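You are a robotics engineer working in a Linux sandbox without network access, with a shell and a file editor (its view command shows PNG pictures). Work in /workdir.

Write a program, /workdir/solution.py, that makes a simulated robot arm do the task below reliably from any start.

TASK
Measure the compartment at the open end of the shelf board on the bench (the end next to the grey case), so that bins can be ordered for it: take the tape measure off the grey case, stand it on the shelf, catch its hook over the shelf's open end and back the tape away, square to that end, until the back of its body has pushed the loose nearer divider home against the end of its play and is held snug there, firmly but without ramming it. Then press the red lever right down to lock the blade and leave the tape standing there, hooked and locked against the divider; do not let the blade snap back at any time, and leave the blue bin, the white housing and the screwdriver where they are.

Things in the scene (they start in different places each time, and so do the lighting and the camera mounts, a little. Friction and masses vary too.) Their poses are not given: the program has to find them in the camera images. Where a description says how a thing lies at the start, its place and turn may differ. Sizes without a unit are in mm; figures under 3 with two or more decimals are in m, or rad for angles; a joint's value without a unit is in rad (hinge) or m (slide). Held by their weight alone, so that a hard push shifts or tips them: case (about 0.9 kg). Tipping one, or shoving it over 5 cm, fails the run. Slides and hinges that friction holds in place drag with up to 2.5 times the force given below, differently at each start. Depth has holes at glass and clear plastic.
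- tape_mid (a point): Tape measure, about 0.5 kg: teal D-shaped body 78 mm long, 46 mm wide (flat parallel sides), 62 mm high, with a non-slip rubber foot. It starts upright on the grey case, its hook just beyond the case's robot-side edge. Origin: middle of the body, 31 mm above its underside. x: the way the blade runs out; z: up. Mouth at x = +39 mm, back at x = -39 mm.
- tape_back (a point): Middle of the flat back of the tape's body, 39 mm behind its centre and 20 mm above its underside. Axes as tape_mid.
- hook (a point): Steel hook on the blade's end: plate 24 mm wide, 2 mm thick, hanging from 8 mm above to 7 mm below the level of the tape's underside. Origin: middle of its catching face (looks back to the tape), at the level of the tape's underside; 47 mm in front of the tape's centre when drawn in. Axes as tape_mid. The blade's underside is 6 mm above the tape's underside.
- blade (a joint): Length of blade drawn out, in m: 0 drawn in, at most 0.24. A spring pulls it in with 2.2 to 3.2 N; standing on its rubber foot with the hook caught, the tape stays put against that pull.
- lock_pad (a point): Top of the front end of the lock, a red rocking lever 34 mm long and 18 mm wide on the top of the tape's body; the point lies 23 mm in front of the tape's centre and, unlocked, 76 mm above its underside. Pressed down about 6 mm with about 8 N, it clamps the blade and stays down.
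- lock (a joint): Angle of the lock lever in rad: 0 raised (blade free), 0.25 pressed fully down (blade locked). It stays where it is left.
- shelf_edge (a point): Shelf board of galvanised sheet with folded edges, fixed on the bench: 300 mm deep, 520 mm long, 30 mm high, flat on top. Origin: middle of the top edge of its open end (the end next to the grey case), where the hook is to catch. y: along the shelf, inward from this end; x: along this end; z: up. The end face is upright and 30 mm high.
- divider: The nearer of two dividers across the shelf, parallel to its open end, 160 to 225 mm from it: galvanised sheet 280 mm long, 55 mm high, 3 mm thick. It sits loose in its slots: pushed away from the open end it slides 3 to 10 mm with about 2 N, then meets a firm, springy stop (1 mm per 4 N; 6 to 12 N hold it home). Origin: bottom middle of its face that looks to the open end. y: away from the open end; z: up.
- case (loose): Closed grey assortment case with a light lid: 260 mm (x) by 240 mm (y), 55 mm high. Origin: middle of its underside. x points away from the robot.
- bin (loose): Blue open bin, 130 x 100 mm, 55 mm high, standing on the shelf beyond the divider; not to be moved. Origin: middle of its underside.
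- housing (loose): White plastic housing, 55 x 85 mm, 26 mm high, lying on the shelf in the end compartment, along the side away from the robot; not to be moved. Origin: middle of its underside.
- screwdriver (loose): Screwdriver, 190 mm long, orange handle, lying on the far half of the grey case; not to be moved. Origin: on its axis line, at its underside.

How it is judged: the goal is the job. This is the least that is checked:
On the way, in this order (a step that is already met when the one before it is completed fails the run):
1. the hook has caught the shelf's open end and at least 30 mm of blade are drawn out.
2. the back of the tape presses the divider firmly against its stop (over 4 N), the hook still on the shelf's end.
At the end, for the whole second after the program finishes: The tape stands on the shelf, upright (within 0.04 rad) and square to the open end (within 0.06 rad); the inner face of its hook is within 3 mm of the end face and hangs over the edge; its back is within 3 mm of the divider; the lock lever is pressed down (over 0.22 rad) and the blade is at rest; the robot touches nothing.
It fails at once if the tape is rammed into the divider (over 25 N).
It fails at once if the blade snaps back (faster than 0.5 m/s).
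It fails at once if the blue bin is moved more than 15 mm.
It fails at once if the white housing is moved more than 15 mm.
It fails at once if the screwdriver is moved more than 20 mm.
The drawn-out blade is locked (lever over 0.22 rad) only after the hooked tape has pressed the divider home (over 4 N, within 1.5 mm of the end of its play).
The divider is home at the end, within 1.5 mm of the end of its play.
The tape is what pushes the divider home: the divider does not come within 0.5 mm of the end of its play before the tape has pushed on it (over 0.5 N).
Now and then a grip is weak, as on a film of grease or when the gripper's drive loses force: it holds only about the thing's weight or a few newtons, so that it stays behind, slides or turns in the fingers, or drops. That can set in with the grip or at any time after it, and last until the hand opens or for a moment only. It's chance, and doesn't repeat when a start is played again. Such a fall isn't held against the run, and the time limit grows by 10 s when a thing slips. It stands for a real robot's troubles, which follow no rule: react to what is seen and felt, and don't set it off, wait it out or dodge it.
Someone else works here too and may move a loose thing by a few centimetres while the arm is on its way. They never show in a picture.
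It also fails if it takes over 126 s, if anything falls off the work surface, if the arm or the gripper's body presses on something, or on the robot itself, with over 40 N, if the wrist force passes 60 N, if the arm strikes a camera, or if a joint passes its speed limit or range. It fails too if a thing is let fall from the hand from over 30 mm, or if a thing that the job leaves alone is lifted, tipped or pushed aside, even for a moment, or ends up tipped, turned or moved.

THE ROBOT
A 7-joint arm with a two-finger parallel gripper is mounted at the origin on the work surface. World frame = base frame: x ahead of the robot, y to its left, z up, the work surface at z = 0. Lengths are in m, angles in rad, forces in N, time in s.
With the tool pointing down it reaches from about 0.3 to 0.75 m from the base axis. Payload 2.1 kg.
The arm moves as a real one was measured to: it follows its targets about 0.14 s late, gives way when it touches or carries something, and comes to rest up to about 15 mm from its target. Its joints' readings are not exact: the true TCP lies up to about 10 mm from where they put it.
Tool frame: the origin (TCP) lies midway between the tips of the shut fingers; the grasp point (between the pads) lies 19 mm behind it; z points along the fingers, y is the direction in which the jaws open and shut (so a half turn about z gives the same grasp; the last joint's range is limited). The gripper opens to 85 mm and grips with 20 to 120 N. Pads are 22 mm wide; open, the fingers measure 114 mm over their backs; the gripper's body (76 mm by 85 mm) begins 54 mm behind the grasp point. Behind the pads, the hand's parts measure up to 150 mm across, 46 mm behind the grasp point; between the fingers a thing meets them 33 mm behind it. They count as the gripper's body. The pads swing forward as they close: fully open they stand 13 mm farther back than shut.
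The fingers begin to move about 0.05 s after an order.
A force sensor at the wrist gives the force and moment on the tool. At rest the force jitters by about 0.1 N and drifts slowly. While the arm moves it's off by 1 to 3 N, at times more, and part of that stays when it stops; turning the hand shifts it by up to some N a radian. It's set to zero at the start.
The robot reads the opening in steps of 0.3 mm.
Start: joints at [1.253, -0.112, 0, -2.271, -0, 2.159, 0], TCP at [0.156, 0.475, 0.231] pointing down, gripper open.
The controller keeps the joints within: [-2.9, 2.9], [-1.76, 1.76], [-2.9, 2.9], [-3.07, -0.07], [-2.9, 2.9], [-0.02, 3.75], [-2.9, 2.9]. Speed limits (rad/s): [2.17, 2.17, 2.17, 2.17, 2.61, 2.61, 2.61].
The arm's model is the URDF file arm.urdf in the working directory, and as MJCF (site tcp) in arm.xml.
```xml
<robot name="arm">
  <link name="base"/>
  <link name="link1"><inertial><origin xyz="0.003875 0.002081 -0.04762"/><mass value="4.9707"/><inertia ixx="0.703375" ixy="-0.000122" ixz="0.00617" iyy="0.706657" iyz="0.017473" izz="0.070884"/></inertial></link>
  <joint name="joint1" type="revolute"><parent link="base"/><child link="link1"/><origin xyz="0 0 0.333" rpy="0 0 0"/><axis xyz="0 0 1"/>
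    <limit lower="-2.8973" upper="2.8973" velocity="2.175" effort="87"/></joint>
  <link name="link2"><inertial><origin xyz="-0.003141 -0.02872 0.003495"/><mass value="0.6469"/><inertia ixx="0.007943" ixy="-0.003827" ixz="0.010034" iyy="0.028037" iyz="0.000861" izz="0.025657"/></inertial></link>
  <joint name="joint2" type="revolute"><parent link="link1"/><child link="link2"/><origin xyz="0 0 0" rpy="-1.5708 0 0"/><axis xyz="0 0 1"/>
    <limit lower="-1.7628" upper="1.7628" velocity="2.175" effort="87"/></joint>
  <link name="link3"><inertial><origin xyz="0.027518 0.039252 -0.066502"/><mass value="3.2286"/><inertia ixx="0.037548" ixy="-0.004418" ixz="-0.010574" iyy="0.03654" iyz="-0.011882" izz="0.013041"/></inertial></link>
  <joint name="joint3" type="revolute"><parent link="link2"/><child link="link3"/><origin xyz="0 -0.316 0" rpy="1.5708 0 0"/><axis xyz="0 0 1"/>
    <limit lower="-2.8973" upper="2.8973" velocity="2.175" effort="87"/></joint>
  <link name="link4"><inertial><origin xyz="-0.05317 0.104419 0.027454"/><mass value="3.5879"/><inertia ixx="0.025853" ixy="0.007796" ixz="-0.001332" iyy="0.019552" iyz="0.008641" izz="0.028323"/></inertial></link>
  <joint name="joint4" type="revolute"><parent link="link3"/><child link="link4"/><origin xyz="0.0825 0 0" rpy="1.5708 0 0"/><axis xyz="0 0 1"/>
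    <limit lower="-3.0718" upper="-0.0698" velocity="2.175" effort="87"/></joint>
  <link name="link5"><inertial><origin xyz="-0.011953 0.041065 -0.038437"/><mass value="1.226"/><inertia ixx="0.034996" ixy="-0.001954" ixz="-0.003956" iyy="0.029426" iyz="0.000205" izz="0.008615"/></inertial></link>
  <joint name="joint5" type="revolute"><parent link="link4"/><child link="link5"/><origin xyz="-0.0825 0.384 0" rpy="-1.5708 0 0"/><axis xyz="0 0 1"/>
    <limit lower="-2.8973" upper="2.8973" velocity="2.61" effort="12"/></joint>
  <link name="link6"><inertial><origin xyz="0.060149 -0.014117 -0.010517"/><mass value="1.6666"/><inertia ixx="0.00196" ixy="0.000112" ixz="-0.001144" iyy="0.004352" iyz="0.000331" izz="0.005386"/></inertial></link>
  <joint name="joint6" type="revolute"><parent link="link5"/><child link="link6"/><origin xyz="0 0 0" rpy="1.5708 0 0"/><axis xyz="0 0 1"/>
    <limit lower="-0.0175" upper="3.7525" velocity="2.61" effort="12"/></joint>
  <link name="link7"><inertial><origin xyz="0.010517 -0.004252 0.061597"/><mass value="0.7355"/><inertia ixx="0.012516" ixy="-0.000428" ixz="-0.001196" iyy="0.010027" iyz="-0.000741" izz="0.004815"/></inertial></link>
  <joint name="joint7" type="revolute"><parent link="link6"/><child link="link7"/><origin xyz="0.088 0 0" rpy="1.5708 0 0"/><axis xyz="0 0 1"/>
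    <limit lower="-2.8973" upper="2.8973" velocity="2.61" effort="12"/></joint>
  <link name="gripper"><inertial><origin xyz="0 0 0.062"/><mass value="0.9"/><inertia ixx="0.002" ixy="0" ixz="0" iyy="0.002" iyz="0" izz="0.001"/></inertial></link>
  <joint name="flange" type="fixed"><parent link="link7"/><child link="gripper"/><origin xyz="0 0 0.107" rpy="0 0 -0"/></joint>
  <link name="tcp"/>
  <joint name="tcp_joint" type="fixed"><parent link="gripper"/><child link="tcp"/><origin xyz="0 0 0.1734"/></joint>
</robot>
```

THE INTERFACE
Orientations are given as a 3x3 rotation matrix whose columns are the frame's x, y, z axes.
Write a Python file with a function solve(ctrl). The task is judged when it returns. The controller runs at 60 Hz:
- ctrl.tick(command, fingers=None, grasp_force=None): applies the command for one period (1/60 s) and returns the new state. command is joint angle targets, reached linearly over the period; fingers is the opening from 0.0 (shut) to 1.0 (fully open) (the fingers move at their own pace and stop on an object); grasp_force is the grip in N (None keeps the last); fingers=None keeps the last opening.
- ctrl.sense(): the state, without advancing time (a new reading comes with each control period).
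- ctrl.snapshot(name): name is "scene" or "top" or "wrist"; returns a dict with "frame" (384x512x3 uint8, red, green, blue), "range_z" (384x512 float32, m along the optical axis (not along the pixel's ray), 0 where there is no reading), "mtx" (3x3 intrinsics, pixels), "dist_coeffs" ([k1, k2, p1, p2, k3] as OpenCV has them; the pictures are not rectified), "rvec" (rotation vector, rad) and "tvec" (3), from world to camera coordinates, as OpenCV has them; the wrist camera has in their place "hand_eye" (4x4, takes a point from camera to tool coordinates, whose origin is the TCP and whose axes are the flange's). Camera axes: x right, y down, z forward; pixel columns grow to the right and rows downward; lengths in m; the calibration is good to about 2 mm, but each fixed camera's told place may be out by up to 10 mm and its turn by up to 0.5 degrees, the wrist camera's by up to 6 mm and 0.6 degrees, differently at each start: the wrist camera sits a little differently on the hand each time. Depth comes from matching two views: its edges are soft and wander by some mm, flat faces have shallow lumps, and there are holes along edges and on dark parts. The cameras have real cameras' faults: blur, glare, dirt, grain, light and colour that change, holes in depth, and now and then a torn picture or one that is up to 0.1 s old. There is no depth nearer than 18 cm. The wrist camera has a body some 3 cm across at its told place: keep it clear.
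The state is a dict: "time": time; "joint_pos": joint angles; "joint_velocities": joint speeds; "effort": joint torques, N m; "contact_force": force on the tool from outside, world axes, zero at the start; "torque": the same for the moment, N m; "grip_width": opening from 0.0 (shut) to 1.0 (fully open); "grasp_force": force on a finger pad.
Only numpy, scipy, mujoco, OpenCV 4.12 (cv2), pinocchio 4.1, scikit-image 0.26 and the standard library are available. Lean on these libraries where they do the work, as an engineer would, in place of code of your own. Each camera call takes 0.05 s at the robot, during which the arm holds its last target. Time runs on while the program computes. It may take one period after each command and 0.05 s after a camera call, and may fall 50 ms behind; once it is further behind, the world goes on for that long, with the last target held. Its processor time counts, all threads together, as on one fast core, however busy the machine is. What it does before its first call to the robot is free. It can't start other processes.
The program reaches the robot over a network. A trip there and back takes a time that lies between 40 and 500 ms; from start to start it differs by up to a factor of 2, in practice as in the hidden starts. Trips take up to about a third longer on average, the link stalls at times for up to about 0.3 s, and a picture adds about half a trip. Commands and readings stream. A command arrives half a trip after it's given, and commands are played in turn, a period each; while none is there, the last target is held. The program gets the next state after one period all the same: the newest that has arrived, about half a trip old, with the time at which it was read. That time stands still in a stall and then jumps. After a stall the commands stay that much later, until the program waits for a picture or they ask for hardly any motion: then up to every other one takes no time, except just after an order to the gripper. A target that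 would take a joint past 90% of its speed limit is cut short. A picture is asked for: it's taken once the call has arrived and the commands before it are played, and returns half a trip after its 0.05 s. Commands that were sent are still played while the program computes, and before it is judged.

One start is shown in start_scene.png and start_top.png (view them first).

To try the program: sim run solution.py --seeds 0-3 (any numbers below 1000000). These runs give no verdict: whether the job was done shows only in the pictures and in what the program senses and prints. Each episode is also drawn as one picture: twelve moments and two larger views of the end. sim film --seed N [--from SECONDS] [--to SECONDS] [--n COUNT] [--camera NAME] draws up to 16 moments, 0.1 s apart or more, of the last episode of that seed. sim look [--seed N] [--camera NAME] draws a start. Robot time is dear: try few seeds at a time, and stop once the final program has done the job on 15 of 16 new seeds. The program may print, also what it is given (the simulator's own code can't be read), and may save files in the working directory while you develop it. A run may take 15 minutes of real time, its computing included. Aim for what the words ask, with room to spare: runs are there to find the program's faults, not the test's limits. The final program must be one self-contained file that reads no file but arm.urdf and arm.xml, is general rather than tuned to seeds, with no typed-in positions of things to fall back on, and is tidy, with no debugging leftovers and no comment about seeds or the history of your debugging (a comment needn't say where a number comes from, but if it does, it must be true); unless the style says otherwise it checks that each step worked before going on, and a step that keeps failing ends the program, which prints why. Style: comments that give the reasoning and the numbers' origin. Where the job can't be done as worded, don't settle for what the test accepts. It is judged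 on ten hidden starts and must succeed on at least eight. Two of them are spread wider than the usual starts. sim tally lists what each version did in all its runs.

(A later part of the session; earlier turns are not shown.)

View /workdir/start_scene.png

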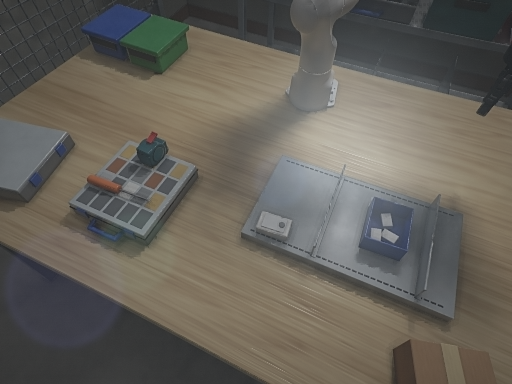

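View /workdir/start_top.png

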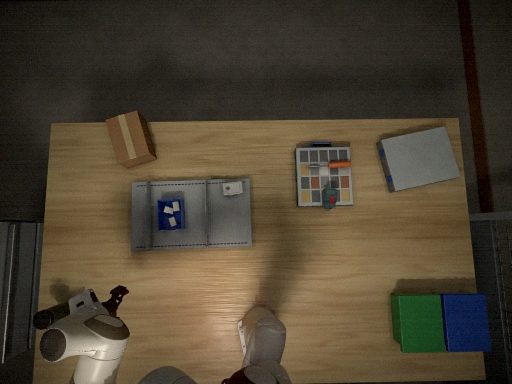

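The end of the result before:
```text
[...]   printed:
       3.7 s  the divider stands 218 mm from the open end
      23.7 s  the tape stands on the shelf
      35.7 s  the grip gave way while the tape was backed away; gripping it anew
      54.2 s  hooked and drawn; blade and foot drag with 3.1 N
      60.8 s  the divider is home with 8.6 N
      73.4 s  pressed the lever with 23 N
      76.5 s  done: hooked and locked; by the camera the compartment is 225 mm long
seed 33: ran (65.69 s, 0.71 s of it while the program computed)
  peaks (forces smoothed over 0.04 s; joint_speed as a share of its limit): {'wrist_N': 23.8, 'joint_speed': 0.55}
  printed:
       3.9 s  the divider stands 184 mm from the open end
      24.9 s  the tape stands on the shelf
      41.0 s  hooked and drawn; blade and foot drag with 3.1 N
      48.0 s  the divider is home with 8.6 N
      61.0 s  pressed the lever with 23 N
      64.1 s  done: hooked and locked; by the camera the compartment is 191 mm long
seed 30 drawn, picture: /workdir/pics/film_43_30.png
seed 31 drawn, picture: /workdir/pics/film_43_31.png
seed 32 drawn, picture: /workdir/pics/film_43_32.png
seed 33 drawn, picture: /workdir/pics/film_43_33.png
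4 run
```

```bash
cd /workdir && cat > dev/ends.py <<'E'
import sys,cv2,numpy as np
ims=[cv2.imread(f)[675:] for f in sys.argv[1:]]
ims=[cv2.resize(i,None,fx=.8,fy=.8) for i in ims]
if len(ims)%2: ims.append(ims[0]*0)
cv2.imwrite('m.png',np.vstack([np.hstack(ims[i:i+2]) for i in range(0,len(ims),2)]))
E
python dev/ends.py pics/film_43_3*.png
```

View /workdir/m.png

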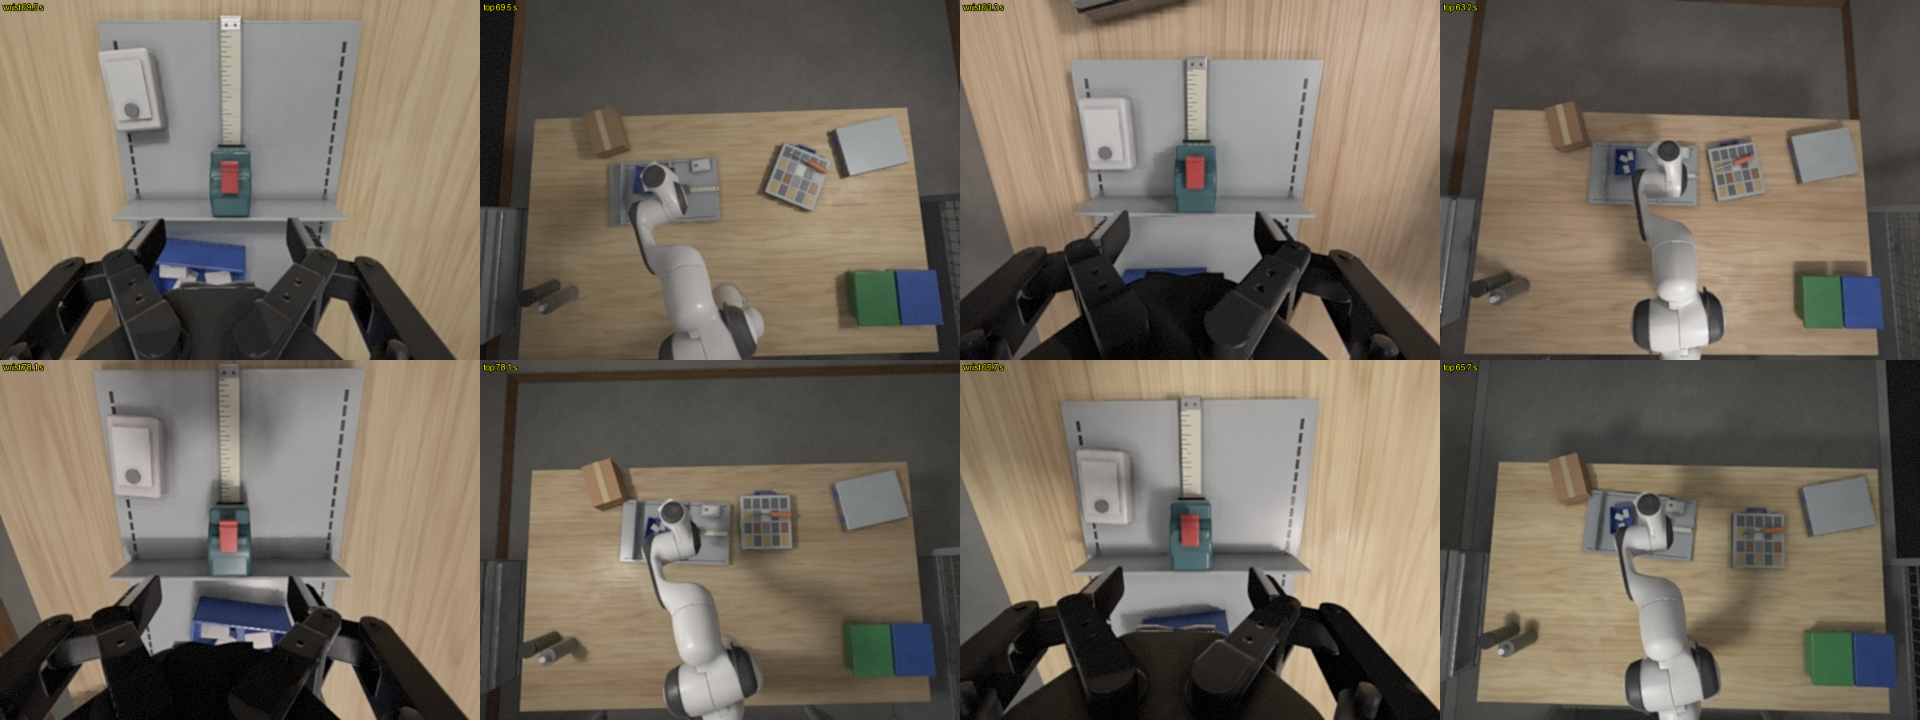

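```bash
cd /workdir && md5sum solution.py; sim run solution.py --seeds 34-37 2>&1 | tee /tmp/o.txt | tail -70; python dev/ends.py $(grep -o '/workdir/pics/.*png' /tmp/o.txt)
```

View /workdir/m.png

```text
d672cca007a4042bb9455837ce2a6425  solution.py
seed 34: ran (79.33 s, 0.77 s of it while the program computed)
  peaks (forces smoothed over 0.04 s; joint_speed as a share of its limit): {'wrist_N': 23.83, 'joint_speed': 0.58}
  printed:
       4.2 s  the divider stands 209 mm from the open end
      18.2 s  the jaws hold 46 mm with 16 N; gripping it anew
      36.8 s  the tape stands on the shelf
      55.2 s  hooked and drawn; blade and foot drag with 2.4 N
      61.4 s  the divider is home with 8.1 N
      74.3 s  pressed the lever with 24 N
      77.7 s  done: hooked and locked; by the camera the compartment is 214 mm long
seed 35: ran (64.74 s, 0.64 s of it while the program computed)
  peaks (forces smoothed over 0.04 s; joint_speed as a share of its limit): {'wrist_N': 24.09, 'joint_speed': 0.59}
  printed:
       3.9 s  the divider stands 167 mm from the open end
      26.1 s  the tape stands on the shelf
      41.0 s  hooked and drawn; blade and foot drag with 2.6 N
      47.3 s  the divider is home with 8.6 N
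      60.0 s  pressed the lever with 24 N
      63.2 s  done: hooked and locked; by the camera the compartment is 171 mm long
seed 36: ran (70.57 s, 0.63 s of it while the program computed)
  peaks (forces smoothed over 0.04 s; joint_speed as a share of its limit): {'wrist_N': 24.78, 'joint_speed': 0.56}
  printed:
       4.7 s  the divider stands 194 mm from the open end
      27.0 s  the tape stands on the shelf
      44.9 s  hooked and drawn; blade and foot drag with 2.9 N
      51.6 s  the divider is home with 8.3 N
      65.4 s  pressed the lever with 24 N
      68.8 s  done: hooked and locked; by the camera the compartment is 199 mm long
seed 37: ran (67.41 s, 0.72 s of it while the program computed)
  peaks (forces smoothed over 0.04 s; joint_speed as a share of its limit): {'wrist_N': 24.09, 'joint_speed': 0.65}
  printed:
       4.2 s  the divider stands 185 mm from the open end
      25.7 s  the tape stands on the shelf
      42.1 s  hooked and drawn; blade and foot drag with 2.7 N
      49.7 s  the divider is home with 8.3 N
      62.5 s  pressed the lever with 24 N
      65.7 s  done: hooked and locked; by the camera the compartment is 196 mm long
seed 34 drawn, picture: /workdir/pics/film_47_34.png
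seed 35 drawn, picture: /workdir/pics/film_47_35.png
seed 36 drawn, picture: /workdir/pics/film_47_36.png
seed 37 drawn, picture: /workdir/pics/film_47_37.png
4 run
```

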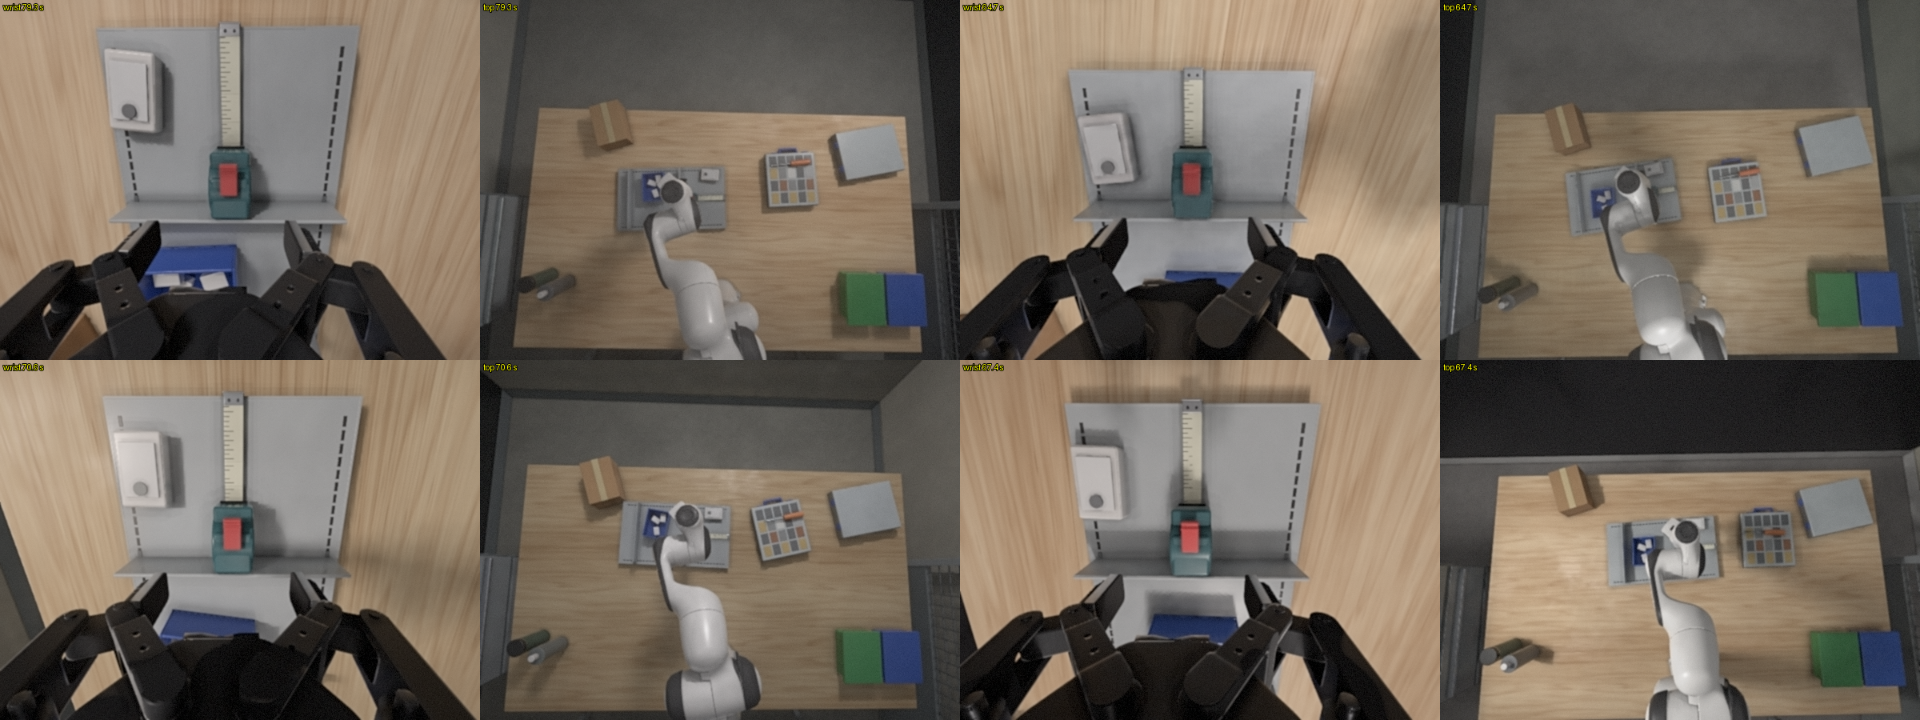

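```bash
cd /workdir && sim run solution.py --seeds 38-41 2>&1 | tee /tmp/o.txt | tail -70; python dev/ends.py $(grep -o '/workdir/pics/.*png' /tmp/o.txt)
```

View /workdir/m.png

```text
seed 38: ran (64.53 s, 0.51 s of it while the program computed)
  peaks (forces smoothed over 0.04 s; joint_speed as a share of its limit): {'wrist_N': 24.12, 'joint_speed': 0.58}
  printed:
       3.8 s  the divider stands 166 mm from the open end
      25.4 s  the tape stands on the shelf
      40.3 s  hooked and drawn; blade and foot drag with 3.0 N
      47.2 s  the divider is home with 8.7 N
      59.8 s  pressed the lever with 24 N
      62.9 s  done: hooked and locked; by the camera the compartment is 173 mm long
seed 39: ran (72.14 s, 0.7 s of it while the program computed)
  peaks (forces smoothed over 0.04 s; joint_speed as a share of its limit): {'wrist_N': 23.92, 'joint_speed': 0.54}
  printed:
       4.8 s  the divider stands 205 mm from the open end
      27.0 s  the tape stands on the shelf
      45.4 s  hooked and drawn; blade and foot drag with 3.1 N
      53.1 s  the divider is home with 8.1 N
      67.1 s  pressed the lever with 24 N
      70.5 s  done: hooked and locked; by the camera the compartment is 214 mm long
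seed 40: ran (69.97 s, 0.83 s of it while the program computed)
  peaks (forces smoothed over 0.04 s; joint_speed as a share of its limit): {'wrist_N': 23.7, 'joint_speed': 0.54}
  printed:
       3.9 s  the divider stands 212 mm from the open end
      25.6 s  the tape stands on the shelf
      44.0 s  hooked and drawn; blade and foot drag with 3.8 N
      51.6 s  the divider is home with 8.5 N
      65.1 s  pressed the lever with 23 N
      68.3 s  done: hooked and locked; by the camera the compartment is 221 mm long
seed 41: ran (70.96 s, 0.42 s of it while the program computed)
  peaks (forces smoothed over 0.04 s; joint_speed as a share of its limit): {'wrist_N': 24.5, 'joint_speed': 0.58}
  printed:
       4.5 s  the divider stands 182 mm from the open end
      27.5 s  the tape stands on the shelf
      44.7 s  hooked and drawn; blade and foot drag with 2.5 N
      52.0 s  the divider is home with 7.6 N
      65.8 s  pressed the lever with 24 N
      69.3 s  done: hooked and locked; by the camera the compartment is 189 mm long
seed 38 drawn, picture: /workdir/pics/film_51_38.png
seed 39 drawn, picture: /workdir/pics/film_51_39.png
seed 40 drawn, picture: /workdir/pics/film_51_40.png
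seed 41 drawn, picture: /workdir/pics/film_51_41.png
4 run
```

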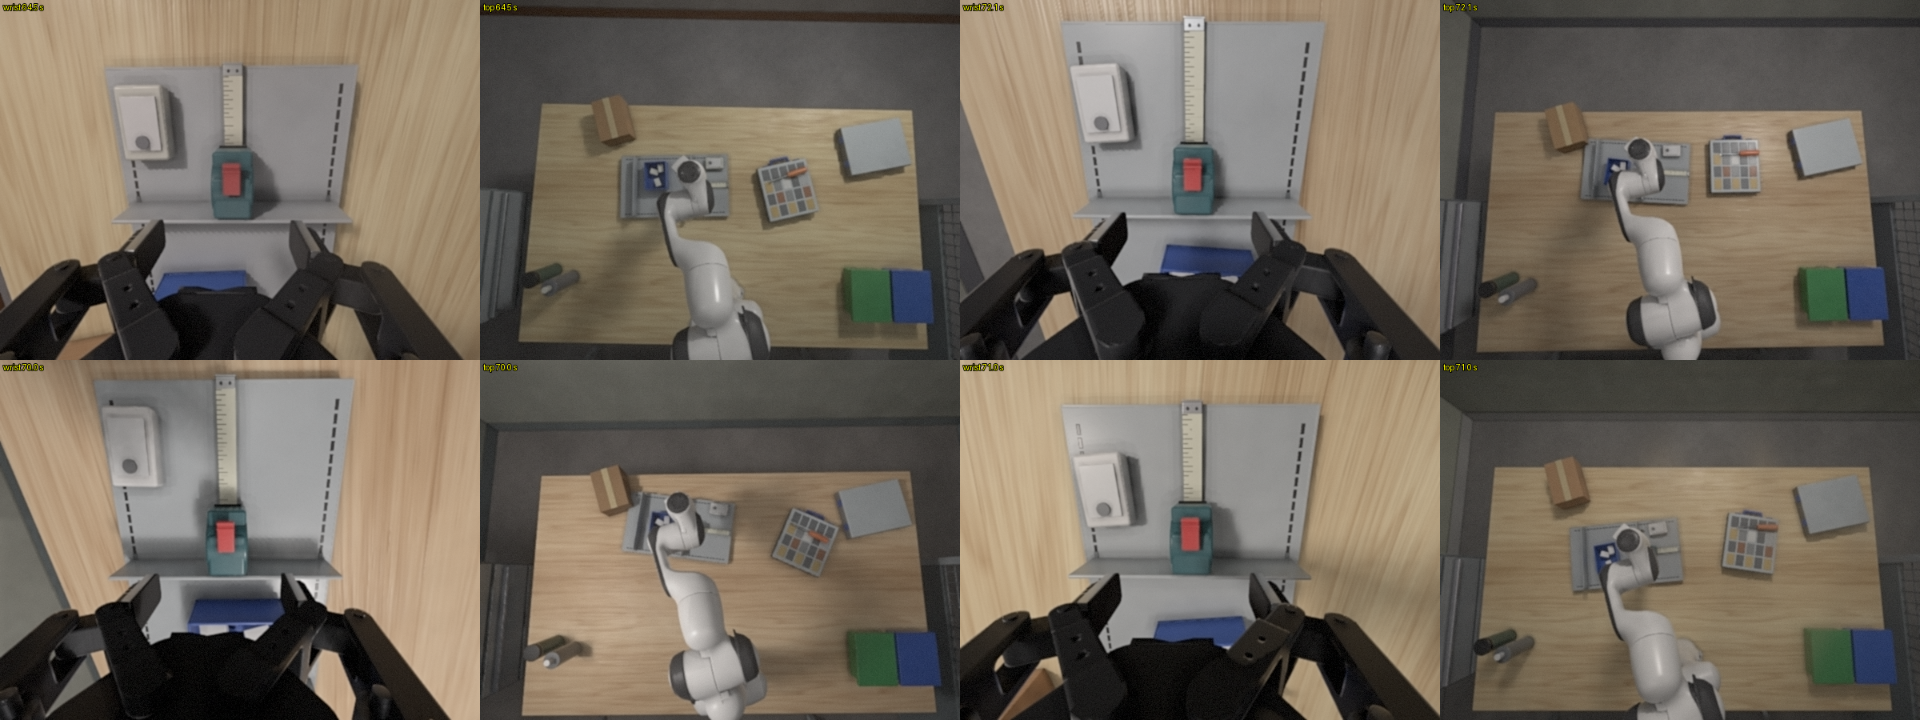

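```bash
cd /workdir && sim run solution.py --seeds 42-45 2>&1 | tee /tmp/o.txt | tail -70; python dev/ends.py $(grep -o '/workdir/pics/.*png' /tmp/o.txt)
```

View /workdir/m.png

```text
seed 42: ran (68.23 s, 0.41 s of it while the program computed)
  peaks (forces smoothed over 0.04 s; joint_speed as a share of its limit): {'wrist_N': 23.71, 'joint_speed': 0.55}
  printed:
       3.8 s  the divider stands 219 mm from the open end
      25.4 s  the tape stands on the shelf
      43.9 s  hooked and drawn; blade and foot drag with 3.2 N
      50.7 s  the divider is home with 8.8 N
      63.5 s  pressed the lever with 23 N
      66.7 s  done: hooked and locked; by the camera the compartment is 224 mm long
seed 43: ran (65.52 s, 0.8 s of it while the program computed)
  peaks (forces smoothed over 0.04 s; joint_speed as a share of its limit): {'wrist_N': 24.24, 'joint_speed': 0.68}
  printed:
       4.1 s  the divider stands 173 mm from the open end
      25.1 s  the tape stands on the shelf
      40.4 s  hooked and drawn; blade and foot drag with 2.6 N
      47.8 s  the divider is home with 8.5 N
      60.6 s  pressed the lever with 24 N
      63.9 s  done: hooked and locked; by the camera the compartment is 183 mm long
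seed 44: ran (67.92 s, 0.56 s of it while the program computed)
  peaks (forces smoothed over 0.04 s; joint_speed as a share of its limit): {'wrist_N': 25.86, 'joint_speed': 0.62}
  printed:
       3.8 s  the divider stands 210 mm from the open end
      25.8 s  the tape stands on the shelf
      43.4 s  hooked and drawn; blade and foot drag with 2.8 N
      50.4 s  the divider is home with 8.7 N
      63.1 s  pressed the lever with 25 N
      66.3 s  done: hooked and locked; by the camera the compartment is 217 mm long
seed 45: ran (67.41 s, 0.92 s of it while the program computed)
  peaks (forces smoothed over 0.04 s; joint_speed as a share of its limit): {'wrist_N': 23.58, 'joint_speed': 0.54}
  printed:
       3.8 s  the divider stands 206 mm from the open end
      25.7 s  the tape stands on the shelf
      42.8 s  hooked and drawn; blade and foot drag with 2.9 N
      49.8 s  the divider is home with 8.6 N
      62.5 s  pressed the lever with 23 N
      65.8 s  done: hooked and locked; by the camera the compartment is 213 mm long
seed 42 drawn, picture: /workdir/pics/film_55_42.png
seed 43 drawn, picture: /workdir/pics/film_55_43.png
seed 44 drawn, picture: /workdir/pics/film_55_44.png
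seed 45 drawn, picture: /workdir/pics/film_55_45.png
4 run
```

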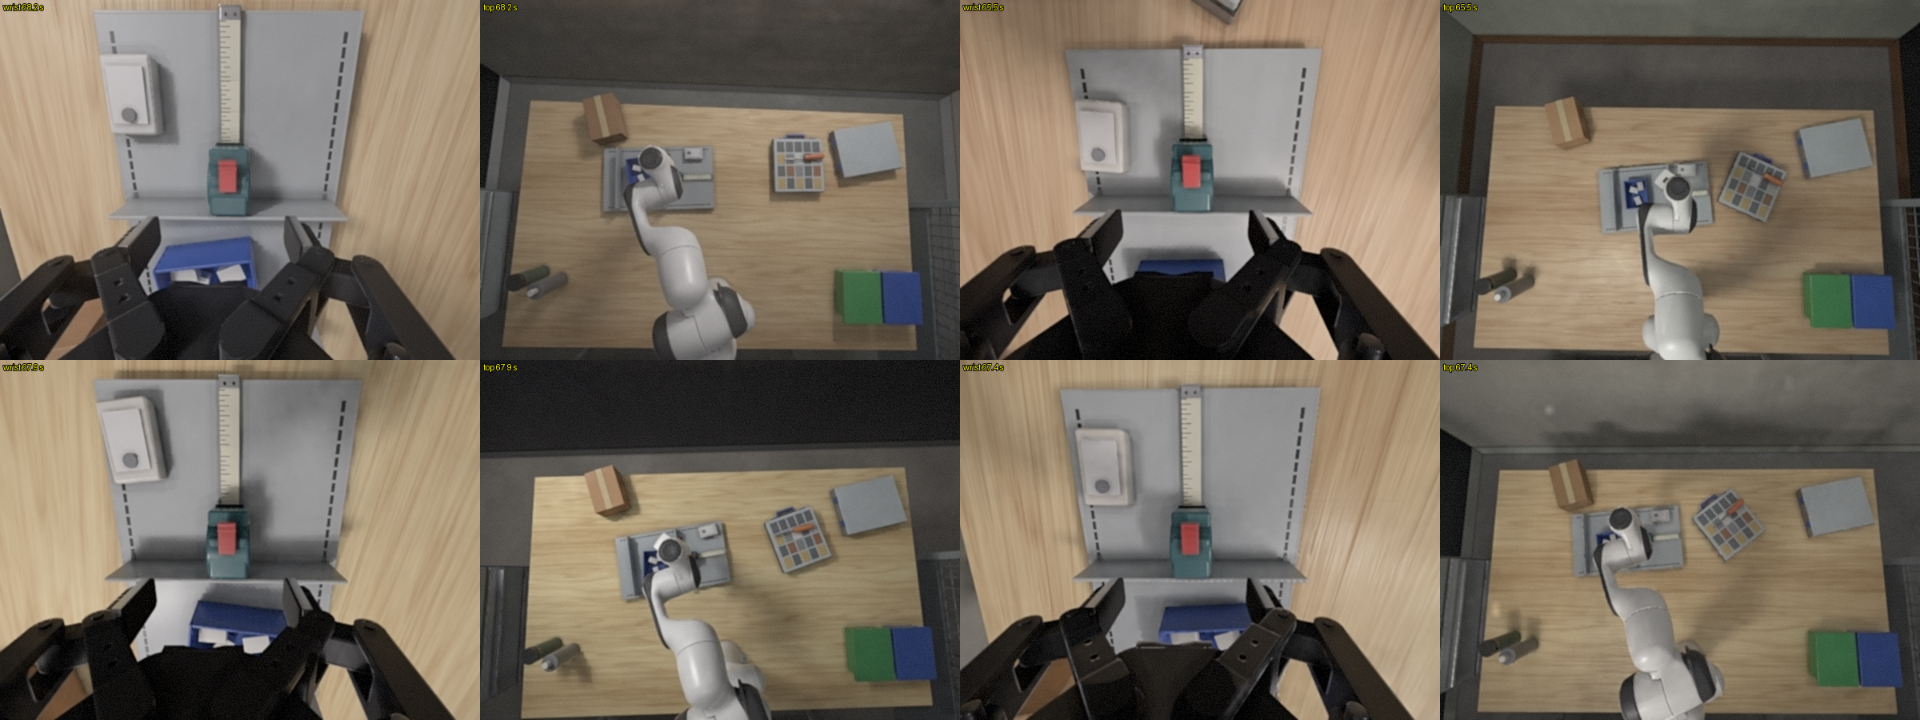

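```bash
cd /workdir && sim film --seed 32 --from 29 --to 40 --n 12 --camera wrist; sim film --seed 43 --from 0 --to 65 --n 12 --camera top; sim tally; md5sum solution.py; grep -n -i -E "seed|debug|pickle|open\(" solution.py
```

```text
picture: /workdir/pics/part_1_32.png
picture: /workdir/pics/part_2_43.png
version 1, dev/probe0.py: 2 runs, on seeds 0-1; peak wrist force 0 N, highest fall 0 mm, largest shift of a thing to be left alone 0 mm
version 2, dev/probe1.py: 2 runs, on seeds 0-1; peak wrist force 2 N, highest fall 0 mm, largest shift of a thing to be left alone 0 mm
version 3, dev/probe2.py: 1 runs, on seeds 2; peak wrist force 1 N, highest fall 0 mm, largest shift of a thing to be left alone 0 mm
version 4, dev/run.py: 12 runs, on seeds 0-8; peak wrist force 25 N, highest fall 0 mm, largest shift of a thing to be left alone 0 mm
version 5, dev/runslip.py: 4 runs, on seeds 9-12; peak wrist force 24 N, highest fall 25 mm, largest shift of a thing to be left alone 0 mm
version 6, dev/run.py: 12 runs, on seeds 2,13-16,18,21-24; peak wrist force 25 N, highest fall 0 mm, largest shift of a thing to be left alone 0 mm
version 7, dev/runslip.py: 6 runs, on seeds 17-20,25-26; peak wrist force 25 N, highest fall 31 mm, largest shift of a thing to be left alone 0 mm
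version 8, solution.py as it stands: 16 runs, on seeds 30-45; peak wrist force 26 N, highest fall 0 mm, largest shift of a thing to be left alone 0 mm
d672cca007a4042bb9455837ce2a6425  solution.py
```

View /workdir/pics/part_1_32.png

View /workdir/pics/part_2_43.png

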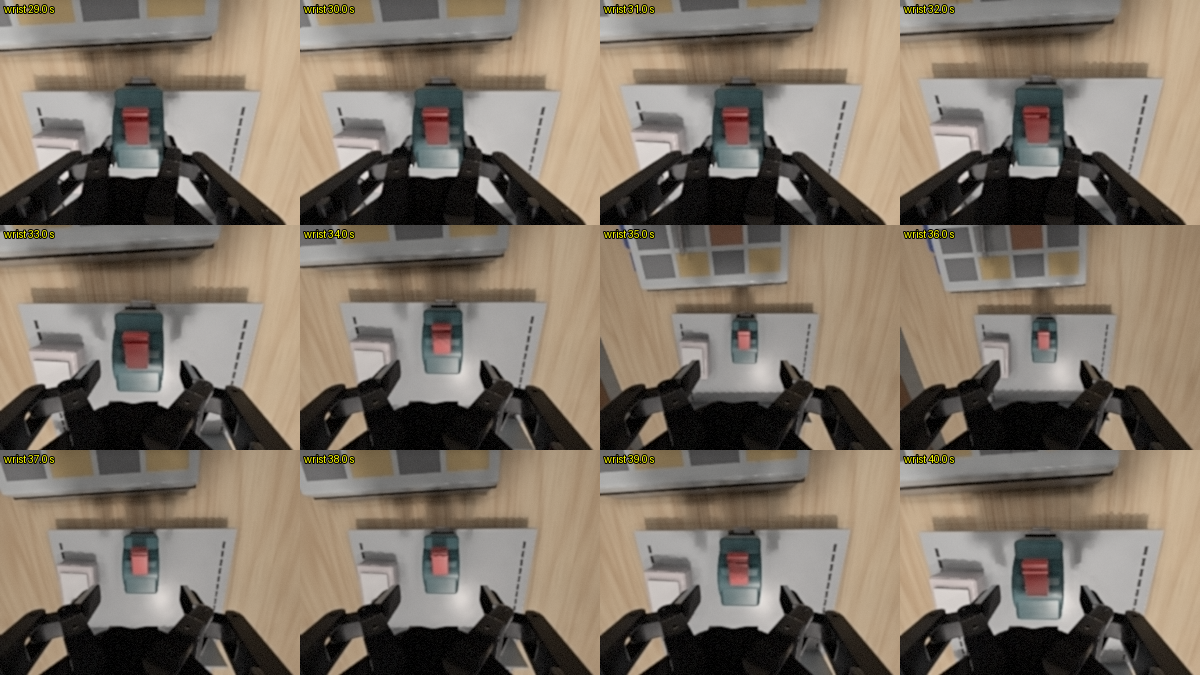

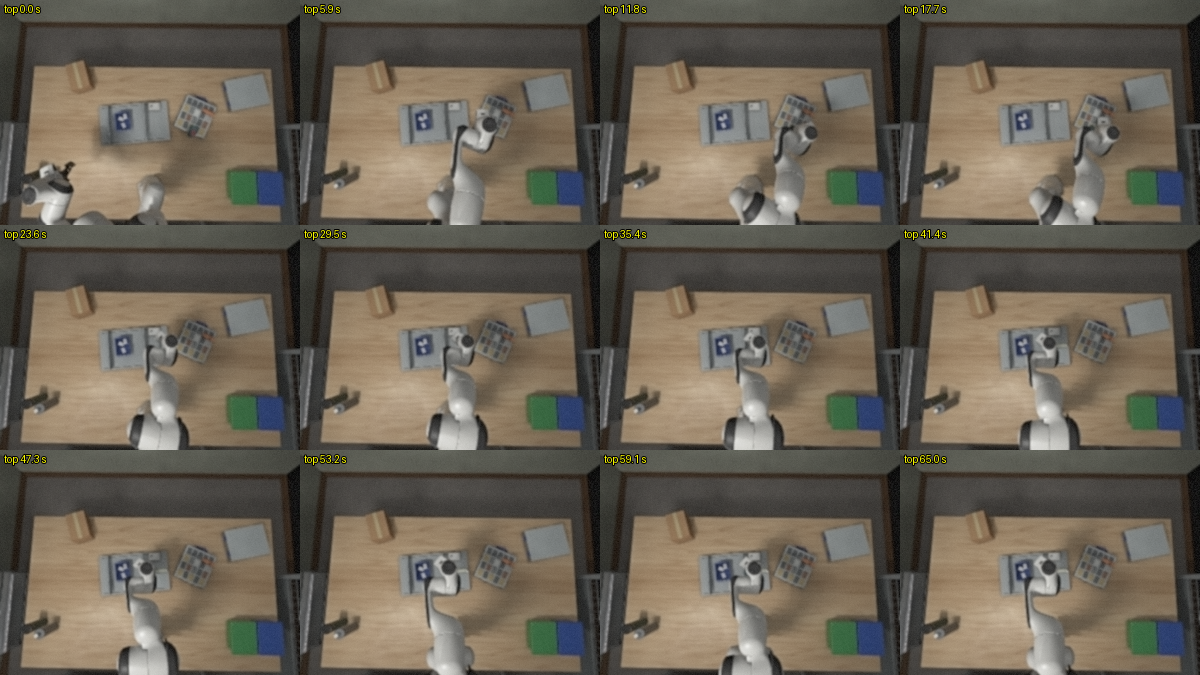

